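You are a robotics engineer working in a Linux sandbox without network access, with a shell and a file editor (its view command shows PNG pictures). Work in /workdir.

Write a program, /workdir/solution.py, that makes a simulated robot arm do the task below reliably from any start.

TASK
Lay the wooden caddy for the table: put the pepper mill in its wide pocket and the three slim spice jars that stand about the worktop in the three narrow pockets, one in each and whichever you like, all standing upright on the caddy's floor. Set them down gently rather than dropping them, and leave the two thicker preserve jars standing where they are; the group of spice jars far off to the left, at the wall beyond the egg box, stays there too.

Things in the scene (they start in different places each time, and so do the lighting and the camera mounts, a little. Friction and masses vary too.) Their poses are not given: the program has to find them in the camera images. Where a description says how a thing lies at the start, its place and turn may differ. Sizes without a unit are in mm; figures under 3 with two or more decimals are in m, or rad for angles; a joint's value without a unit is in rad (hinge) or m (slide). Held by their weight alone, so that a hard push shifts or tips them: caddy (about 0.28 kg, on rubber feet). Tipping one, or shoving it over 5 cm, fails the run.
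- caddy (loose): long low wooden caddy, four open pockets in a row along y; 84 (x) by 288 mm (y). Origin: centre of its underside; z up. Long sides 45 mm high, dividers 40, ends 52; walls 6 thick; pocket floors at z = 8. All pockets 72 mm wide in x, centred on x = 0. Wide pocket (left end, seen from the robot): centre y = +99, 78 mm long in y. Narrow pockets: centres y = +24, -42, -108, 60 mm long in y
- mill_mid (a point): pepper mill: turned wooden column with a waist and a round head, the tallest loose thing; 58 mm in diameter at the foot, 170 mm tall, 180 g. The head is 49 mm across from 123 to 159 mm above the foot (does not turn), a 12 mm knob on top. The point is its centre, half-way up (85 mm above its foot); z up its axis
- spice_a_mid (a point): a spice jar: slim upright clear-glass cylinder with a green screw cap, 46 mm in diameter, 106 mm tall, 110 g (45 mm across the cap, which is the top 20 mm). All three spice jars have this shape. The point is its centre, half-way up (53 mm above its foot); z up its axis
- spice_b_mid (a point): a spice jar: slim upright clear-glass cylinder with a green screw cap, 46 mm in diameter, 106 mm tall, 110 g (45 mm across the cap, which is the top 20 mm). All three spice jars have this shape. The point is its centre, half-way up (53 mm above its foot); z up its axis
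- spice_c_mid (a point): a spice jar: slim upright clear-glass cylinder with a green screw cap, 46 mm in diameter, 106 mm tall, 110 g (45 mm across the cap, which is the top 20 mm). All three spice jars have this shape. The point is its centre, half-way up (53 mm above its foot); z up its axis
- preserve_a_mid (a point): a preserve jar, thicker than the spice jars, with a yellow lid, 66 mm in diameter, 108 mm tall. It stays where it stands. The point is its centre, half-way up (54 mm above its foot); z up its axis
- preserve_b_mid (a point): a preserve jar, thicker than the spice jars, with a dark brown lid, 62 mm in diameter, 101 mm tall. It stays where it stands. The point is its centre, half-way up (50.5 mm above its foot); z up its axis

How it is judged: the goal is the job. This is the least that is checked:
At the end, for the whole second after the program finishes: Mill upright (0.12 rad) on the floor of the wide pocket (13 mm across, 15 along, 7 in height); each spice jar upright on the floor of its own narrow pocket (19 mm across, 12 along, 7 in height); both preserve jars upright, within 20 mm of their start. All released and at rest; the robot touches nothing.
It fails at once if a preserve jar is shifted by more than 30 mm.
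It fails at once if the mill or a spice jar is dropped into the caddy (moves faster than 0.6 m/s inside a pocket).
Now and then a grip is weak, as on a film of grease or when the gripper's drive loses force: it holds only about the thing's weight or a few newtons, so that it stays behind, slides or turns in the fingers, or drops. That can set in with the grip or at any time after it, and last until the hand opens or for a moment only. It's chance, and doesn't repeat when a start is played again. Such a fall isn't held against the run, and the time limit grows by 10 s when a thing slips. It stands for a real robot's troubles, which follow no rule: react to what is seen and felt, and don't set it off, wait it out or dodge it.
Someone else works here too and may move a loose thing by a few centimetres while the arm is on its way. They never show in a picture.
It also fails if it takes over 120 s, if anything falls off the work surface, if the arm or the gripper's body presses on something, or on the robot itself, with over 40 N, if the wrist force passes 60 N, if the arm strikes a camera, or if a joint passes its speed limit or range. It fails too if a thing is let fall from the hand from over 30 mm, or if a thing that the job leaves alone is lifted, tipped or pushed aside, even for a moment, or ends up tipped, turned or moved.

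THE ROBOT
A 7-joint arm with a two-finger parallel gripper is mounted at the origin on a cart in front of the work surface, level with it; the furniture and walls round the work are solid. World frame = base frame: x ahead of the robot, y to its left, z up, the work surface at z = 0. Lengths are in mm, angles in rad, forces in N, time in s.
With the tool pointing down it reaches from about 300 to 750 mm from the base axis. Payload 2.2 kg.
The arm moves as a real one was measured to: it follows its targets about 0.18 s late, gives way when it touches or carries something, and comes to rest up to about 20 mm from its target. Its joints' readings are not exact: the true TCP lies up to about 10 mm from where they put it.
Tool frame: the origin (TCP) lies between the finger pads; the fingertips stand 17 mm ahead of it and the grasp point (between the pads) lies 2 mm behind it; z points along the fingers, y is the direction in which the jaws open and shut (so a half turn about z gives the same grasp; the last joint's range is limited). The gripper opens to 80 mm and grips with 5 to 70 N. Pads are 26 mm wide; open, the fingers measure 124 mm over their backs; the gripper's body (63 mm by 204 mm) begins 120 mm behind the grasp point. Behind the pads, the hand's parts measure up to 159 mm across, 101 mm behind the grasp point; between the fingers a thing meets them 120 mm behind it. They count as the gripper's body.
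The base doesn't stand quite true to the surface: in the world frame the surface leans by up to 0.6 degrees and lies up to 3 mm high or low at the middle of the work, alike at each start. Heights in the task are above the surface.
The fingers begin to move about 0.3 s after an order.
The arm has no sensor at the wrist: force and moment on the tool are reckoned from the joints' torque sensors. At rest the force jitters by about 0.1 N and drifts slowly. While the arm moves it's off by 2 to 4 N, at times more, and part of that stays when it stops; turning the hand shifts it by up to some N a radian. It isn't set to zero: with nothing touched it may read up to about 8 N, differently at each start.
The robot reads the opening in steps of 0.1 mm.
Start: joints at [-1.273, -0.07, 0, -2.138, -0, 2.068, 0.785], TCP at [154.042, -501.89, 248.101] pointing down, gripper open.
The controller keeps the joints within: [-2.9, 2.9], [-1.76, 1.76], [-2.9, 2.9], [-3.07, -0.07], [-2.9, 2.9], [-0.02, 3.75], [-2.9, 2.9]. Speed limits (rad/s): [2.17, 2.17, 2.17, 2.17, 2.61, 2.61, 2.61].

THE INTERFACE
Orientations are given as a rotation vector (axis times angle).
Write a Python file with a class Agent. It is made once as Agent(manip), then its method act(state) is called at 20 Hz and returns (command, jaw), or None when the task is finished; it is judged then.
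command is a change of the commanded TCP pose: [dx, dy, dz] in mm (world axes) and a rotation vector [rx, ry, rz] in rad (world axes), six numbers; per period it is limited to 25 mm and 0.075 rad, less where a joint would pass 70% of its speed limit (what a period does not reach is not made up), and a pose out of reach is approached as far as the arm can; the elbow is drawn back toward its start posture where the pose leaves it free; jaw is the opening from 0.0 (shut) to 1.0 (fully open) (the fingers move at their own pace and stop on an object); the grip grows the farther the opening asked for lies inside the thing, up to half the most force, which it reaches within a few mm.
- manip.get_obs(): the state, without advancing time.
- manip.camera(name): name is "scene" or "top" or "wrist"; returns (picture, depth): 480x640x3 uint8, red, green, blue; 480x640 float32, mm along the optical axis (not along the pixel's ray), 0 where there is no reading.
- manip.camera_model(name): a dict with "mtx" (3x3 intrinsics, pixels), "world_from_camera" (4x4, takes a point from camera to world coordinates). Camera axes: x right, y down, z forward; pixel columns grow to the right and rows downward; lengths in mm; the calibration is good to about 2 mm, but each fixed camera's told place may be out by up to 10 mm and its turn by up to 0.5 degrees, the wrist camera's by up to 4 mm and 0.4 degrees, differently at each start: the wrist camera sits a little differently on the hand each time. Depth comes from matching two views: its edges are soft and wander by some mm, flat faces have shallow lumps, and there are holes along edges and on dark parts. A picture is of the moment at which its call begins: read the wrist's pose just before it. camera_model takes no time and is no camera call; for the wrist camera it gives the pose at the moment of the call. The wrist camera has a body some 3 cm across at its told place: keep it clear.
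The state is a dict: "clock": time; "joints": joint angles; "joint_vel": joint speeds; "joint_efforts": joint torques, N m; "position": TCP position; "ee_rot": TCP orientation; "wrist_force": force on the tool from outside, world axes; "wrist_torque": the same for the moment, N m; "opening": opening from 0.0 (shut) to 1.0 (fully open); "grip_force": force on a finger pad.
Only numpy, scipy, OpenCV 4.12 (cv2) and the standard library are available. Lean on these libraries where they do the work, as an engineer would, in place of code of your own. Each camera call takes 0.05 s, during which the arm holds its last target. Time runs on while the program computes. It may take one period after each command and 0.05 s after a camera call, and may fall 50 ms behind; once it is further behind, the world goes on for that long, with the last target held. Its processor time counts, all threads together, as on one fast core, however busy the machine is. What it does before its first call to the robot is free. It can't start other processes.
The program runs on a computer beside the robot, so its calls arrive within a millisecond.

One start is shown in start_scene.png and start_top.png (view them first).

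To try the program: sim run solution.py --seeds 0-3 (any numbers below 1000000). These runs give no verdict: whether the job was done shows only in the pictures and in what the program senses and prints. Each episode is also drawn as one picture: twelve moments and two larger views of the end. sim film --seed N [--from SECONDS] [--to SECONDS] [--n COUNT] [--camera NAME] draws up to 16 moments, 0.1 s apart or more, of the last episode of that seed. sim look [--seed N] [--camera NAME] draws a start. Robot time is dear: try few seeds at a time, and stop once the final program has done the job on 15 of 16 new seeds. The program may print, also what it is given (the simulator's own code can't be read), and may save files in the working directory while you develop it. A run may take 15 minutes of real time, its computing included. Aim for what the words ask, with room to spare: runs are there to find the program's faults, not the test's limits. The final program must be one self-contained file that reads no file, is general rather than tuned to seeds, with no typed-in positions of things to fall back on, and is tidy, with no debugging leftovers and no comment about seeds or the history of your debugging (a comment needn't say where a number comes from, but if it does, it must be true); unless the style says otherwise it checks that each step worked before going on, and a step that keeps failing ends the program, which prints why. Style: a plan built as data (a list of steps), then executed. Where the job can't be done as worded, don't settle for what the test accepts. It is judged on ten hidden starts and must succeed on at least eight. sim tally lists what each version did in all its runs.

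View /workdir/start_scene.png

View /workdir/start_top.png

```bash
cd /workdir; ls -la; sim --help; sim run --help; sim look --help; sim film --help; nproc; python3 -c "import numpy,scipy,cv2;print(numpy.__version__,scipy.__version__,cv2.__version__)"
```

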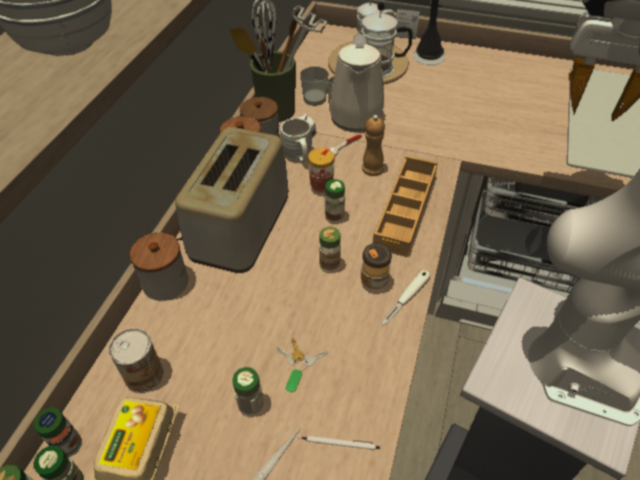

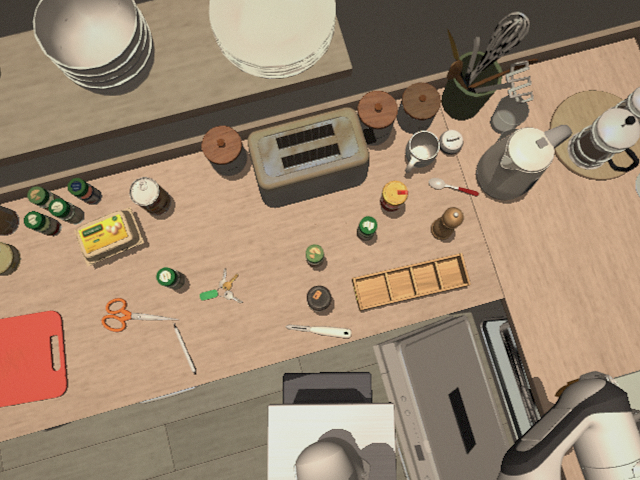

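```text
total 884
drwxr-xr-x  3 agent agent   4096 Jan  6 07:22 .
drwxr-xr-x 23 root  root    4096 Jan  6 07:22 ..
drwxr-xr-x  2 agent agent   4096 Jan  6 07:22 pics
-rw-r--r--  1 agent agent 365237 Jan  1  1970 start_scene.png
-rw-r--r--  1 agent agent 523979 Jan  1  1970 start_top.png
usage: sim [-h] {run,look,film,tally} ...

positional arguments:
  {run,look,film,tally}

options:
  -h, --help            show this help message and exit
usage: sim run [-h] [--seeds SEEDS] [--film] program

positional arguments:
  program

options:
  -h, --help     show this help message and exit
  --seeds SEEDS
  --film
usage: sim look [-h] [--seed SEED] [--camera CAMERA]

options:
  -h, --help       show this help message and exit
  --seed SEED
  --camera CAMERA
usage: sim film [-h] [--seed SEED] [--from START] [--to STOP] [--n N]
                [--camera CAMERA]

options:
  -h, --help       show this help message and exit
  --seed SEED
  --from START
  --to STOP
  --n N
  --camera CAMERA
4
2.3.5 1.16.1 4.12.0
```

```bash
cd /workdir; mkdir -p data; cat > cap.py <<'E'
import numpy as np, pickle, time, os
class Agent:
    def __init__(s, m):
        s.m=m
    def act(s, st):
        d={'st':st}
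        for n in ['top','scene','wrist']:
            d[n]=(s.m.camera_model(n),)+tuple(s.m.camera(n))
        d['top2']=(s.m.camera_model('top'),)+tuple(s.m.camera('top'))
        k=len(os.listdir('/workdir/data'))
        pickle.dump(d,open('/workdir/data/c%d_%d.pkl'%(k,int(abs(d['top'][0]['world_from_camera'][0][3])*1000)),'wb'))
        print(st)
        for n in ['top','scene','wrist']: print(n,d[n][0])
        return None
E
time sim run cap.py --seeds 0-5; ls data pics
```

```text
seed 0: ran (1.5 s)
  peaks (forces smoothed over 0.04 s; joint_speed as a share of its limit): {'wrist_N': 0.05, 'joint_speed': 0.0}
  printed:
    {'clock': 0.0, 'joints': array([-1.27300517e+00, -7.05532651e-02,  1.00593814e-05, -2.14132258e+00,
           -8.72720650e-08,  2.06788662e+00,  7.85010093e-01]), 'joint_vel': array([-1.79046904e-03, -6.00766313e-04, -1.39165740e-03, -1.98038476e-04,
            1.21557380e-03,  2.68392701e-03, -9.86901582e-05]), 'joint_efforts': array([ -1.05048639, -29.32969034,  -1.06808264,  24.30194937,
             0.23388791,   2.89501477,   0.08364253]), 'position': array([ 153.66754069, -500.66232269,  246.78853171]), 'ee_rot': array([-2.52502528,  1.86630108,  0.0036402 ]), 'wrist_force': array([ 1.96749476,  1.36921667, -2.13955484]), 'wrist_torque': array([ 0.22040097, -0.22752244,  0.0565774 ]), 'grip_force': 0.0, 'opening': 1.000223602484472}
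    top {'mtx': array([[527.60599563,   0.        , 323.05007226],
           [  0.        , 527.60599563, 241.24727983],
           [  0.        ,   0.        ,   1.        ]]), 'world_from_camera': array([[-2.01330664e-04, -9.88032671e-01,  1.54244613e-01,
             3.51700721e+02],
           [-9.99974318e-01, -9.06096440e-04, -7.10934636e-03,
             3.46294970e+01],
           [ 7.16402697e-03, -1.54242083e-01, -9.88007114e-01,
             1.37741029e+03],
           [ 0.00000000e+00,  0.00000000e+00,  0.00000000e+00,
             1.00000000e+00]])}
    scene {'mtx': array([[568.83386101,   0.        , 320.75567915],
           [  0.        , 568.83386101, 235.93877786],
           [  0.        ,   0.        ,   1.        ]]), 'world_from_camera': array([[-8.65254328e-01, -3.64698650e-01,  3.43991051e-01,
             9.45501981e+01],
           [-5.01255889e-01,  6.41386239e-01, -5.80832356e-01,
             7.06142826e+02],
           [-8.80235034e-03, -6.74995250e-01, -7.37769565e-01,
             9.76623206e+02],
           [ 0.00000000e+00,  0.00000000e+00,  0.00000000e+00,
             1.00000000e+00]])}
    wrist {'mtx': array([[534.83912644,   0.        , 311.12905049],
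           [  0.        , 534.83912644, 233.49384886],
           [  0.        ,   0.        ,   1.        ]]), 'world_from_camera': array([[-9.55651453e-01, -2.86856525e-01, -6.66605889e-02,
             1.64757085e+02],
           [-2.94499934e-01,  9.31076736e-01,  2.15327424e-01,
            -5.65418830e+02],
           [ 2.98046984e-04,  2.25409505e-01, -9.74264064e-01,
             4.14972081e+02],
           [ 0.00000000e+00,  0.00000000e+00,  0.00000000e+00,
             1.00000000e+00]])}
seed 1: ran (1.5 s)
  peaks (forces smoothed over 0.04 s; joint_speed as a share of its limit): {'wrist_N': 0.05, 'joint_speed': 0.0}
  printed:
    {'clock': 0.0, 'joints': array([-1.27299881e+00, -7.05474389e-02,  1.19351335e-06, -2.14132891e+00,
            1.70859685e-06,  2.06790343e+00,  7.84997528e-01]), 'joint_vel': array([-0.00151245,  0.0001053 ,  0.00223563,  0.0014467 ,  0.00145423,
            0.00124079,  0.000446  ]), 'joint_efforts': array([ 9.42939505e-01, -2.86884007e+01,  9.29457850e-01,  2.26615718e+01,
            6.52769199e-01,  2.21428142e+00, -1.52461989e-02]), 'position': array([ 153.66727559, -500.66438161,  246.78401162]), 'ee_rot': array([-2.52503468,  1.86629002,  0.00363225]), 'wrist_force': array([-0.46256137, -3.025257  , -0.59811892]), 'wrist_torque': array([-0.03001334,  0.00267893, -0.03395308]), 'grip_force': 0.0, 'opening': 1.000223602484472}
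    top {'mtx': array([[527.60599563,   0.        , 323.05007226],
           [  0.        , 527.60599563, 241.24727983],
           [  0.        ,   0.        ,   1.        ]]), 'world_from_camera': array([[-1.89697887e-02, -9.91296170e-01,  1.30276825e-01,
             3.46480396e+02],
           [-9.99796765e-01,  1.79182128e-02, -9.23938417e-03,
             2.54084799e+01],
           [ 6.82463826e-03, -1.30425618e-01, -9.91434608e-01,
             1.36983302e+03],
           [ 0.00000000e+00,  0.00000000e+00,  0.00000000e+00,
             1.00000000e+00]])}
    scene {'mtx': array([[568.83386101,   0.        , 320.75567915],
           [  0.        , 568.83386101, 235.93877786],
           [  0.        ,   0.        ,   1.        ]]), 'world_from_camera': array([[-8.36509150e-01, -4.05484947e-01,  3.68557187e-01,
             1.12443509e+02],
           [-5.47946134e-01,  6.15652391e-01, -5.66327791e-01,
             7.25689316e+02],
           [ 2.73428088e-03, -6.75687865e-01, -7.37182768e-01,
             9.75241773e+02],
           [ 0.00000000e+00,  0.00000000e+00,  0.00000000e+00,
             1.00000000e+00]])}
    wrist {'mtx': array([[534.83912644,   0.        , 311.12905049],
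           [  0.        , 534.83912644, 233.49384886],
           [  0.        ,   0.        ,   1.        ]]), 'world_from_camera': array([[-9.55651453e-01, -2.86856525e-01, -6.66605889e-02,
             1.64756732e+02],
           [-2.94499934e-01,  9.31076736e-01,  2.15327424e-01,
            -5.65418852e+02],
           [ 2.98046984e-04,  2.25409505e-01, -9.74264064e-01,
             4.14974065e+02],
           [ 0.00000000e+00,  0.00000000e+00,  0.00000000e+00,
             1.00000000e+00]])}
seed 2: ran (1.5 s)
  peaks (forces smoothed over 0.04 s; joint_speed as a share of its limit): {'wrist_N': 0.05, 'joint_speed': 0.0}
  printed:
    {'clock': 0.0, 'joints': array([-1.27299025e+00, -7.05472213e-02,  5.28229376e-06, -2.14132317e+00,
           -5.20803071e-06,  2.06790853e+00,  7.85001765e-01]), 'joint_vel': array([ 0.00129591,  0.00086386,  0.00132226, -0.00158409,  0.00121953,
            0.00027071, -0.0001417 ]), 'joint_efforts': array([ 2.73590443e-01, -2.92760139e+01,  2.49779662e-01,  2.41011209e+01,
            4.09857770e-01,  2.68539760e+00, -1.38310373e-02]), 'position': array([ 153.6732614 , -500.66654472,  246.78700155]), 'ee_rot': array([-2.52505482,  1.86628205,  0.00362481]), 'wrist_force': array([-0.1686714 ,  0.26128753, -2.29383105]), 'wrist_torque': array([ 0.02478106, -0.17508036, -0.02541388]), 'grip_force': 0.0, 'opening': 1.000223602484472}
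    top {'mtx': array([[527.60599563,   0.        , 323.05007226],
           [  0.        , 527.60599563, 241.24727983],
           [  0.        ,   0.        ,   1.        ]]), 'world_from_camera': array([[-2.97770918e-02, -9.87932699e-01,  1.51994434e-01,
             3.36475645e+02],
           [-9.99551995e-01,  2.98904667e-02, -1.53941220e-03,
             1.61479083e+01],
           [-3.02234890e-03, -1.51972178e-01, -9.88380151e-01,
             1.40328616e+03],
           [ 0.00000000e+00,  0.00000000e+00,  0.00000000e+00,
             1.00000000e+00]])}
    scene {'mtx': array([[568.83386101,   0.        , 320.75567915],
           [  0.        , 568.83386101, 235.93877786],
           [  0.        ,   0.        ,   1.        ]]), 'world_from_camera': array([[-8.42645500e-01, -4.02458433e-01,  3.57737013e-01,
             8.86335559e+01],
           [-5.38417700e-01,  6.20599185e-01, -5.70055289e-01,
             7.09090342e+02],
           [ 7.41225939e-03, -6.72966464e-01, -7.39635854e-01,
             9.81272452e+02],
           [ 0.00000000e+00,  0.00000000e+00,  0.00000000e+00,
             1.00000000e+00]])}
    wrist {'mtx': array([[534.83912644,   0.        , 311.12905049],
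           [  0.        , 534.83912644, 233.49384886],
           [  0.        ,   0.        ,   1.        ]]), 'world_from_camera': array([[-9.55651453e-01, -2.86856525e-01, -6.66605889e-02,
             1.64753284e+02],
           [-2.94499934e-01,  9.31076736e-01,  2.15327424e-01,
            -5.65417222e+02],
           [ 2.98046984e-04,  2.25409505e-01, -9.74264064e-01,
             4.14977431e+02],
           [ 0.00000000e+00,  0.00000000e+00,  0.00000000e+00,
             1.00000000e+00]])}
seed 3: ran (1.5 s)
  peaks (forces smoothed over 0.04 s; joint_speed as a share of its limit): {'wrist_N': 0.05, 'joint_speed': 0.0}
  printed:
    {'clock': 0.0, 'joints': array([-1.27299642e+00, -7.05483652e-02, -1.06737422e-06, -2.14132390e+00,
            1.02648948e-05,  2.06790008e+00,  7.85003769e-01]), 'joint_vel': array([ 0.00030351,  0.00123909, -0.00019229, -0.00114142,  0.00029842,
           -0.00135914, -0.00038963]), 'joint_efforts': array([ -0.59108698, -26.78664335,  -0.63745339,  22.02523508,
             0.45605755,   2.32200742,   0.075154  ]), 'position': array([ 153.66946851, -500.66489188,  246.78652919]), 'ee_rot': array([-2.52502146,  1.86630015,  0.00362182]), 'wrist_force': array([1.16919074, 1.13446491, 2.33423153]), 'wrist_torque': array([-0.02166876, -0.08865545,  0.04447105]), 'grip_force': 0.0, 'opening': 1.000223602484472}
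    top {'mtx': array([[527.60599563,   0.        , 323.05007226],
           [  0.        , 527.60599563, 241.24727983],
           [  0.        ,   0.        ,   1.        ]]), 'world_from_camera': array([[-1.22293841e-02, -9.90443361e-01,  1.37376823e-01,
             3.51221740e+02],
           [-9.99920421e-01,  1.16877963e-02, -4.74833169e-03,
             1.59391552e+01],
           [ 3.09732127e-03, -1.37423960e-01, -9.90507477e-01,
             1.39726441e+03],
           [ 0.00000000e+00,  0.00000000e+00,  0.00000000e+00,
             1.00000000e+00]])}
    scene {'mtx': array([[568.83386101,   0.        , 320.75567915],
           [  0.        , 568.83386101, 235.93877786],
           [  0.        ,   0.        ,   1.        ]]), 'world_from_camera': array([[-8.31808792e-01, -4.21967290e-01,  3.60607459e-01,
             9.95171828e+01],
           [-5.54558455e-01,  6.04106103e-01, -5.72294274e-01,
             7.21693606e+02],
           [ 2.36442973e-02, -6.76017324e-01, -7.36506296e-01,
             9.85688768e+02],
           [ 0.00000000e+00,  0.00000000e+00,  0.00000000e+00,
             1.00000000e+00]])}
    wrist {'mtx': array([[534.83912644,   0.        , 311.12905049],
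           [  0.        , 534.83912644, 233.49384886],
           [  0.        ,   0.        ,   1.        ]]), 'world_from_camera': array([[-9.55651453e-01, -2.86856525e-01, -6.66605889e-02,
             1.64755775e+02],
           [-2.94499934e-01,  9.31076736e-01,  2.15327424e-01,
            -5.65418174e+02],
           [ 2.98046984e-04,  2.25409505e-01, -9.74264064e-01,
             4.14973123e+02],
           [ 0.00000000e+00,  0.00000000e+00,  0.00000000e+00,
             1.00000000e+00]])}
seed 4: ran (1.5 s)
  peaks (forces smoothed over 0.04 s; joint_speed as a share of its limit): {'wrist_N': 0.05, 'joint_speed': 0.0}
  printed:
    {'clock': 0.0, 'joints': array([-1.27299731e+00, -7.05471713e-02,  3.48709090e-06, -2.14131880e+00,
            3.03473405e-06,  2.06789965e+00,  7.84989973e-01]), 'joint_vel': array([-0.00043895, -0.00065765, -0.00068993,  0.00025035,  0.0010276 ,
           -0.00058318, -0.00039456]), 'joint_efforts': array([  2.30487948, -28.46008857,   2.24604807,  23.24812392,
             1.47839183,   2.50031066,   0.22896982]), 'position': array([ 153.67030694, -500.6665644 ,  246.78822985]), 'ee_rot': array([-2.52504692,  1.86627817,  0.00362366]), 'wrist_force': array([-4.20175349, -1.38770693, -0.67530574]), 'wrist_torque': array([-0.22607547,  0.60070666,  0.23813205]), 'grip_force': 0.0, 'opening': 1.000223602484472}
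    top {'mtx': array([[527.60599563,   0.        , 323.05007226],
           [  0.        , 527.60599563, 241.24727983],
           [  0.        ,   0.        ,   1.        ]]), 'world_from_camera': array([[-3.51952635e-02, -9.87114803e-01,  1.56095032e-01,
             3.49457302e+02],
           [-9.99342717e-01,  3.34046453e-02, -1.40805918e-02,
             2.30071551e+01],
           [ 8.68486142e-03, -1.56488004e-01, -9.87641675e-01,
             1.36467572e+03],
           [ 0.00000000e+00,  0.00000000e+00,  0.00000000e+00,
             1.00000000e+00]])}
    scene {'mtx': array([[568.83386101,   0.        , 320.75567915],
           [  0.        , 568.83386101, 235.93877786],
           [  0.        ,   0.        ,   1.        ]]), 'world_from_camera': array([[-8.43167355e-01, -4.06348488e-01,  3.52064934e-01,
             1.05674286e+02],
           [-5.37412903e-01,  6.17476618e-01, -5.74377923e-01,
             7.31369494e+02],
           [ 1.60057359e-02, -6.73500952e-01, -7.39013048e-01,
             1.00049039e+03],
           [ 0.00000000e+00,  0.00000000e+00,  0.00000000e+00,
             1.00000000e+00]])}
    wrist {'mtx': array([[534.83912644,   0.        , 311.12905049],
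           [  0.        , 534.83912644, 233.49384886],
           [  0.        ,   0.        ,   1.        ]]), 'world_from_camera': array([[-9.55651453e-01, -2.86856525e-01, -6.66605889e-02,
             1.64757823e+02],
           [-2.94499934e-01,  9.31076736e-01,  2.15327424e-01,
            -5.65419502e+02],
           [ 2.98046984e-04,  2.25409505e-01, -9.74264064e-01,
             4.14974071e+02],
           [ 0.00000000e+00,  0.00000000e+00,  0.00000000e+00,
             1.00000000e+00]])}
seed 5: ran (1.5 s)
  peaks (forces smoothed over 0.04 s; joint_speed as a share of its limit): {'wrist_N': 0.05, 'joint_speed': 0.0}
  printed:
    {'clock': 0.0, 'joints': array([-1.27299594e+00, -7.05539122e-02,  1.83404655e-06, -2.14133359e+00,
            4.24241095e-06,  2.06789166e+00,  7.84988048e-01]), 'joint_vel': array([-0.00082177, -0.00149867,  0.00076104, -0.00022768,  0.00113646,
           -0.00260022, -0.00149686]), 'joint_efforts': array([ 8.04378444e-01, -2.81965162e+01,  7.47953785e-01,  2.26784659e+01,
            9.58802902e-01,  2.05640240e+00, -2.40770728e-02]), 'position': array([ 153.66813923, -500.65906659,  246.78420488]), 'ee_rot': array([-2.52503948,  1.86627057,  0.00364279]), 'wrist_force': array([-0.69017513, -1.24535057, -0.60634936]), 'wrist_torque': array([-0.47649799,  0.29045862, -0.04590856]), 'grip_force': 0.0, 'opening': 1.000223602484472}
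    top {'mtx': array([[527.60599563,   0.        , 323.05007226],
           [  0.        , 527.60599563, 241.24727983],
           [  0.        ,   0.        ,   1.        ]]), 'world_from_camera': array([[-2.23452945e-02, -9.86458979e-01,  1.62478832e-01,
             3.25335999e+02],
           [-9.99730255e-01,  2.10183031e-02, -9.88173751e-03,
             2.26325615e+01],
           [ 6.33289936e-03, -1.62655814e-01, -9.86662546e-01,
             1.39601882e+03],
           [ 0.00000000e+00,  0.00000000e+00,  0.00000000e+00,
             1.00000000e+00]])}
    scene {'mtx': array([[568.83386101,   0.        , 320.75567915],
           [  0.        , 568.83386101, 235.93877786],
           [  0.        ,   0.        ,   1.        ]]), 'world_from_camera': array([[-8.37336314e-01, -3.93573178e-01,  3.79431220e-01,
             1.03358456e+02],
           [-5.46684178e-01,  6.00178433e-01, -5.83885484e-01,
             7.36328447e+02],
           [ 2.07523046e-03, -6.96337563e-01, -7.17711426e-01,
             9.76008925e+02],
           [ 0.00000000e+00,  0.00000000e+00,  0.00000000e+00,
             1.00000000e+00]])}
    wrist {'mtx': array([[534.83912644,   0.        , 311.12905049],
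           [  0.        , 534.83912644, 233.49384886],
           [  0.        ,   0.        ,   1.        ]]), 'world_from_camera': array([[-9.55651453e-01, -2.86856525e-01, -6.66605889e-02,
             1.64753384e+02],
           [-2.94499934e-01,  9.31076736e-01,  2.15327424e-01,
            -5.65417113e+02],
           [ 2.98046984e-04,  2.25409505e-01, -9.74264064e-01,
             4.14976056e+02],
           [ 0.00000000e+00,  0.00000000e+00,  0.00000000e+00,
             1.00000000e+00]])}
6 run
data:
c0_351700.pkl
c1_336475.pkl
c2_346480.pkl
c3_351221.pkl
c4_349457.pkl
c5_325335.pkl

pics:

real	0m16.819s
user	0m0.039s
sys	0m0.000s
```

```bash
cd /workdir; cat > viz.py <<'E'
import numpy as np,pickle,glob,cv2
def cloud(m,d):
    K=m['mtx'];T=m['world_from_camera']
    v,u=np.mgrid[:480,:640]
    P=np.stack([(u-K[0,2])/K[0,0]*d,(v-K[1,2])/K[1,1]*d,d],-1)
    return P@T[:3,:3].T+T[:3,3]
if __name__=='__main__':
  ims=[];sc=[]
  for f in sorted(glob.glob('data/c*.pkl')):
    d=pickle.load(open(f,'rb'))
    m,im,dp=d['top']
    P=cloud(m,dp)
    h=cv2.applyColorMap(np.clip((P[...,2]+20)*255/220,0,255).astype(np.uint8),cv2.COLORMAP_TURBO);h[dp==0]=0
    ims.append(np.hstack([im[...,::-1],h,d['scene'][1][...,::-1]]))
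  cv2.imwrite('pics/a.png',np.vstack(ims[:3]));cv2.imwrite('pics/b.png',np.vstack(ims[3:6]))
E
python3 viz.py
```

View /workdir/pics/a.png

View /workdir/pics/b.png

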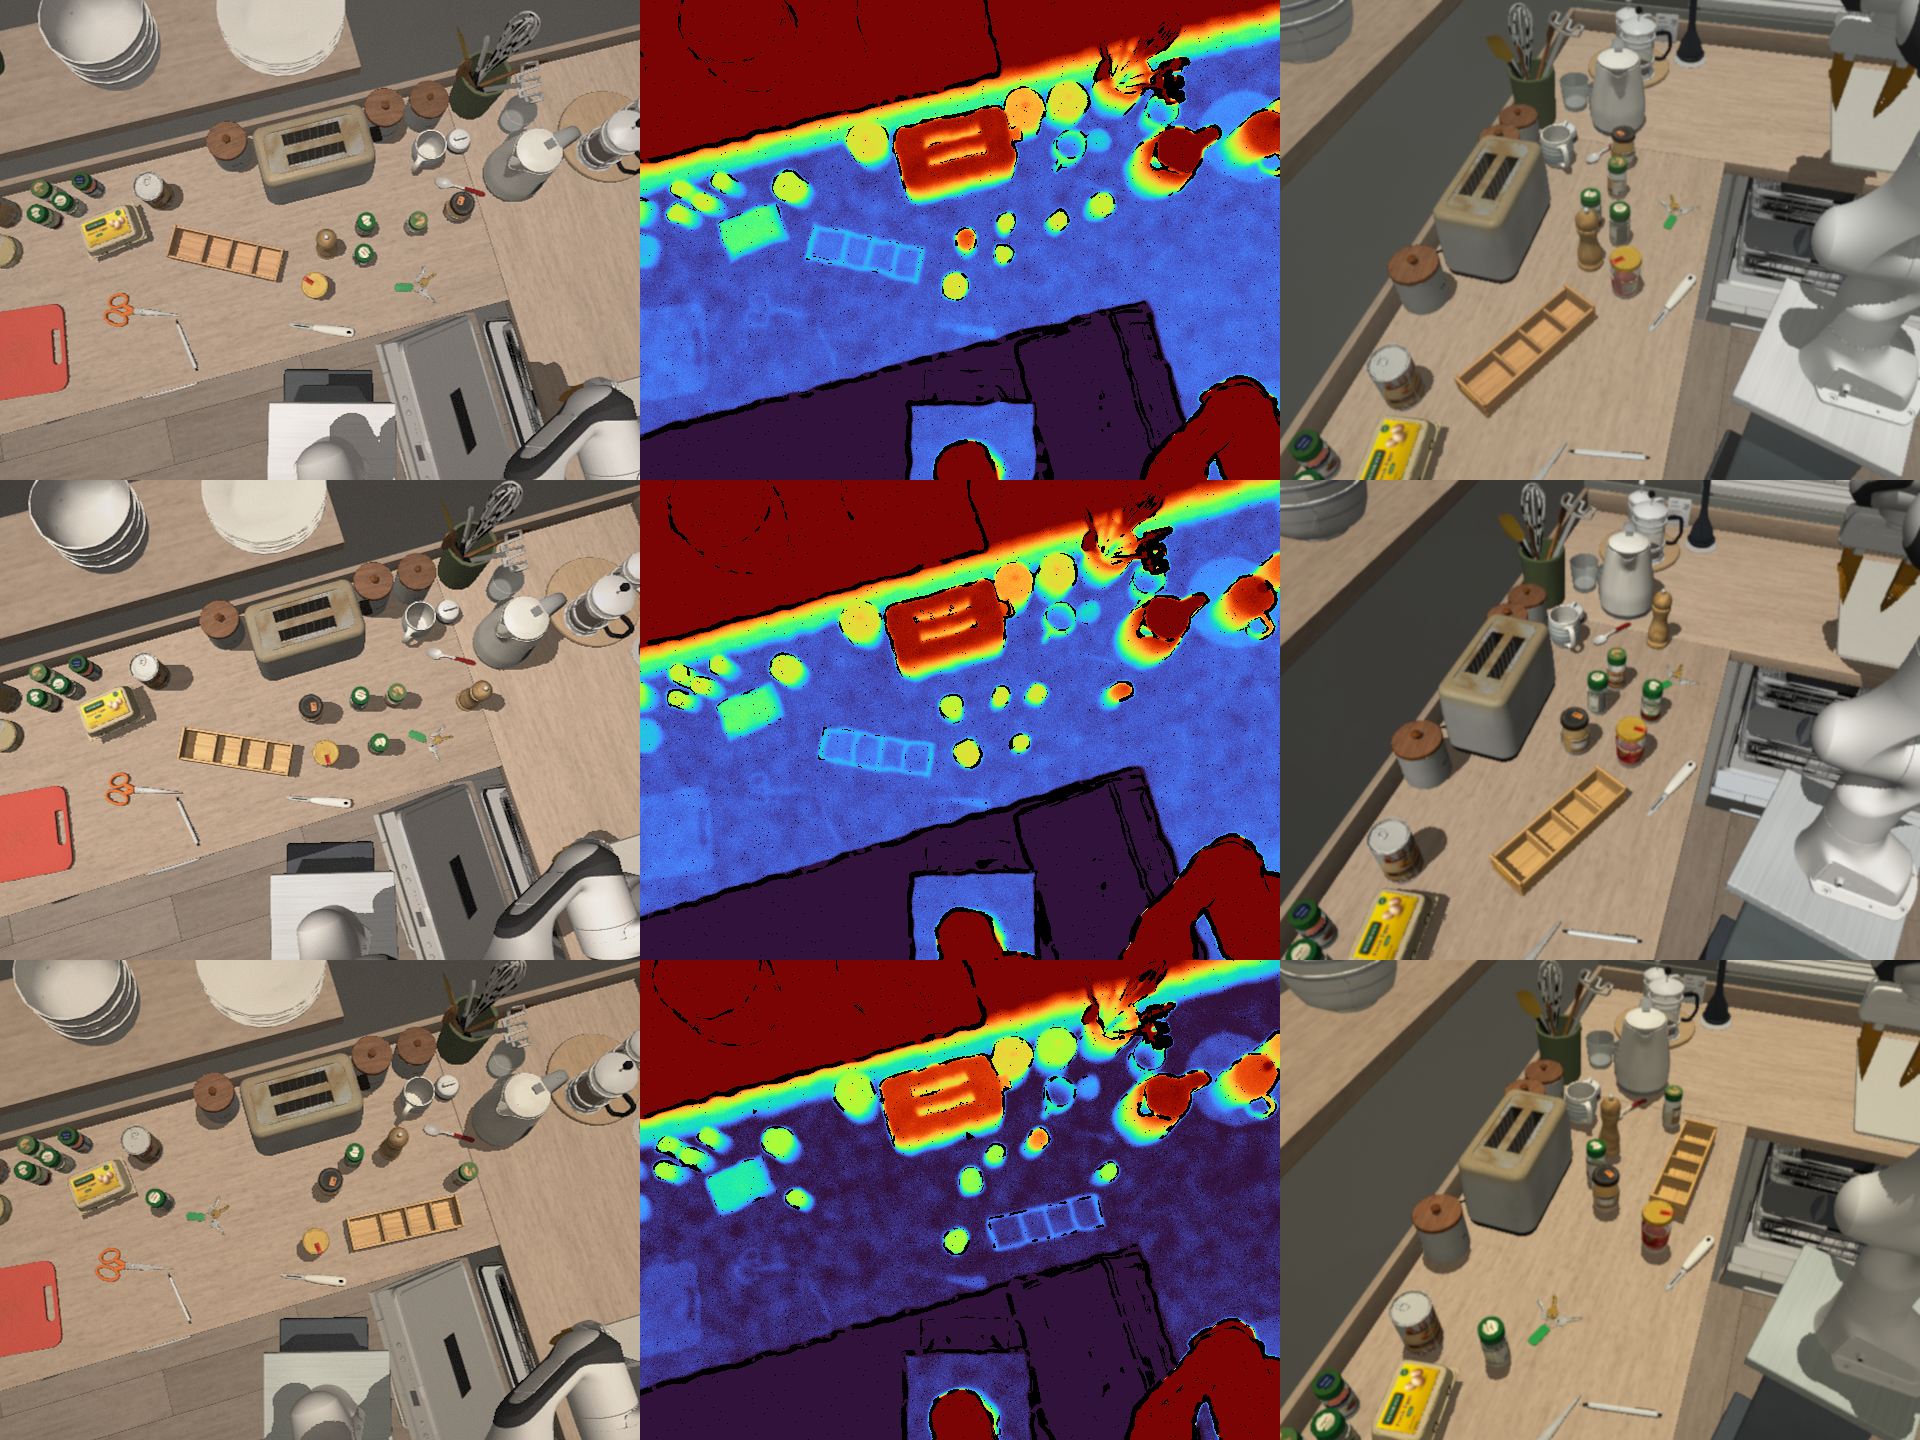

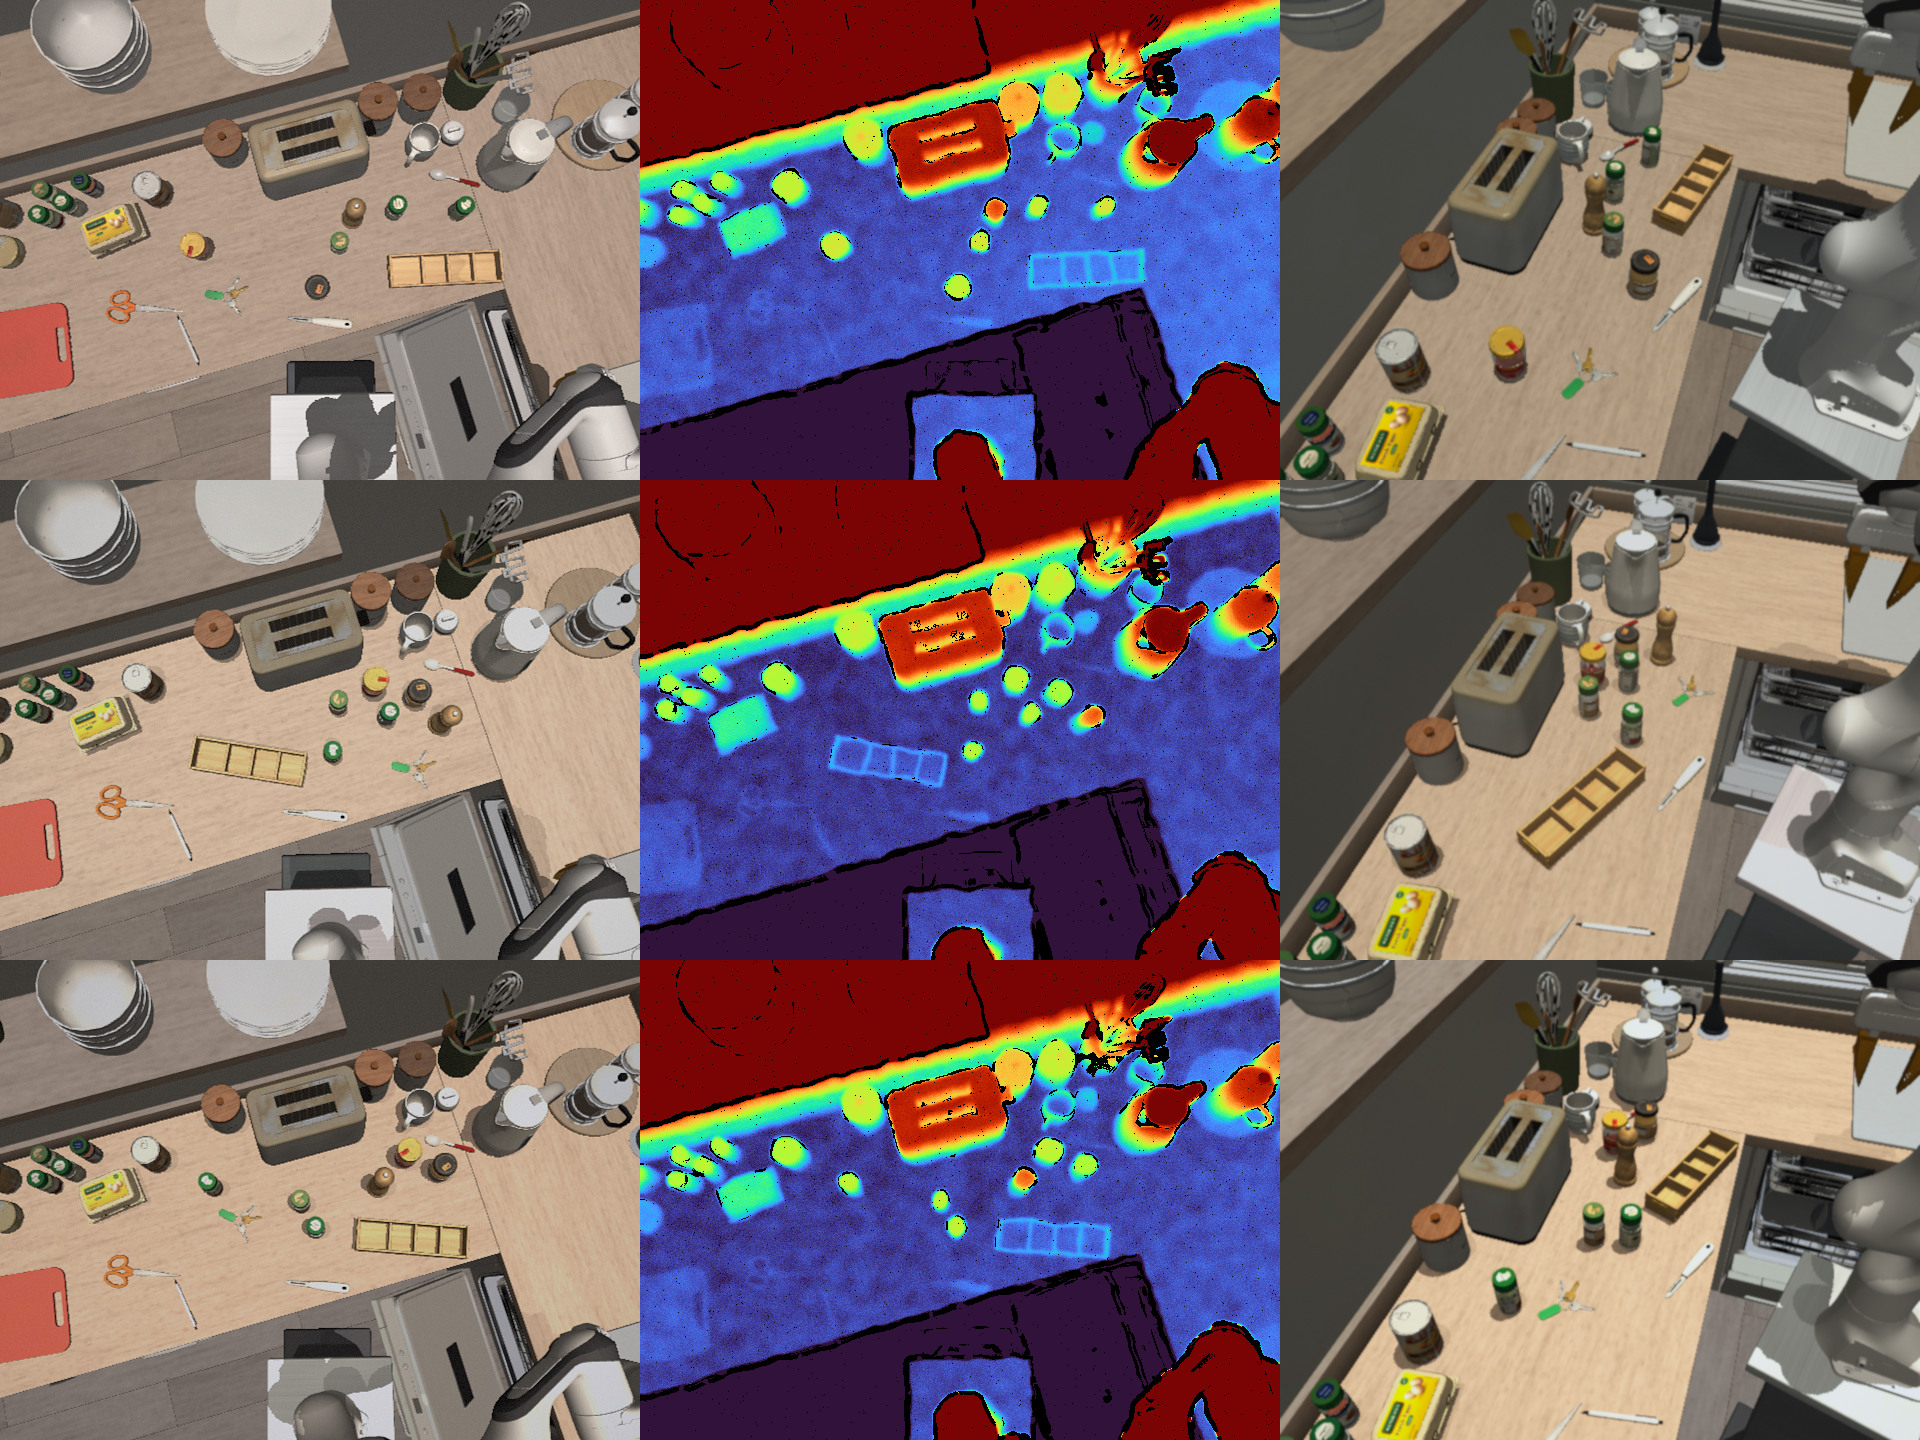

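```bash
cd /workdir; cat > viz2.py <<'E'
import numpy as np,pickle,glob,cv2
from viz import cloud
from scipy.spatial.transform import Rotation as R
fs=sorted(glob.glob('data/c*.pkl'))
d=pickle.load(open(fs[0],'rb'))
st=d['st'];T=np.eye(4);T[:3,:3]=R.from_rotvec(st['ee_rot']).as_matrix();T[:3,3]=st['position']
np.set_printoptions(precision=3,suppress=True)
print(T);print(np.linalg.inv(T)@d['wrist'][0]['world_from_camera'])
m,im,dp=d['wrist']
h=cv2.applyColorMap(np.clip(dp*255/500,0,255).astype(np.uint8),cv2.COLORMAP_TURBO);h[dp==0]=0
cv2.imwrite('pics/w.png',np.hstack([im[...,::-1],h]))
H=np.full((550,800),-100.)
for c in ['top','scene']:
  m,im,dp=d[c];P=cloud(m,dp)[dp>0]
  i=((900-P[:,0])/2).astype(int);j=((800-P[:,1])/2).astype(int)
  ok=(i>=0)&(i<550)&(j>=0)&(j<800)
  np.maximum.at(H,(i[ok],j[ok]),P[ok,2])
H=cv2.dilate(H,np.ones((2,2)))
h=cv2.applyColorMap(np.clip((H+20)*255/620,0,255).astype(np.uint8),cv2.COLORMAP_TURBO);h[H<=-100]=0
h=cv2.resize(h,None,fx=2,fy=2,interpolation=0)
for x in range(-200,900,100): cv2.line(h,(0,900-x),(1600,900-x),(200,200,200));cv2.putText(h,str(x),(0,900-x),0,.5,(255,255,255))
for y in range(-800,800,100): cv2.line(h,(800-y,0),(800-y,1100),(200,200,200));cv2.putText(h,str(y),(800-y,20),0,.5,(255,255,255))
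cv2.imwrite('pics/a.png',h)
for (x,y) in [(850,0),(800,200),(720,400),(670,0),(580,-470),(750,-350),(550,-650)]:
  print(x,y,H[(900-x)//2-10:(900-x)//2+10,(800-y)//2-10:(800-y)//2+10].max())
E
python3 viz2.py
```

View /workdir/pics/a.png

View /workdir/pics/w.png

```text
[[   0.293   -0.956   -0.001  153.668]
 [  -0.956   -0.293    0.003 -500.662]
 [  -0.003    0.      -1.     246.789]
 [   0.       0.       0.       1.   ]]
[[   0.001   -0.975   -0.223   64.675]
 [   1.       0.001    0.001    8.399]
 [  -0.      -0.223    0.975 -168.371]
 [   0.       0.       0.       1.   ]]
850 0 641.4561028476055
800 200 668.258116815556
720 400 735.0628674504646
670 0 180.8321321766839
580 -470 11.671510737109884
750 -350 7.688837080369694
550 -650 12.736042772707606
```

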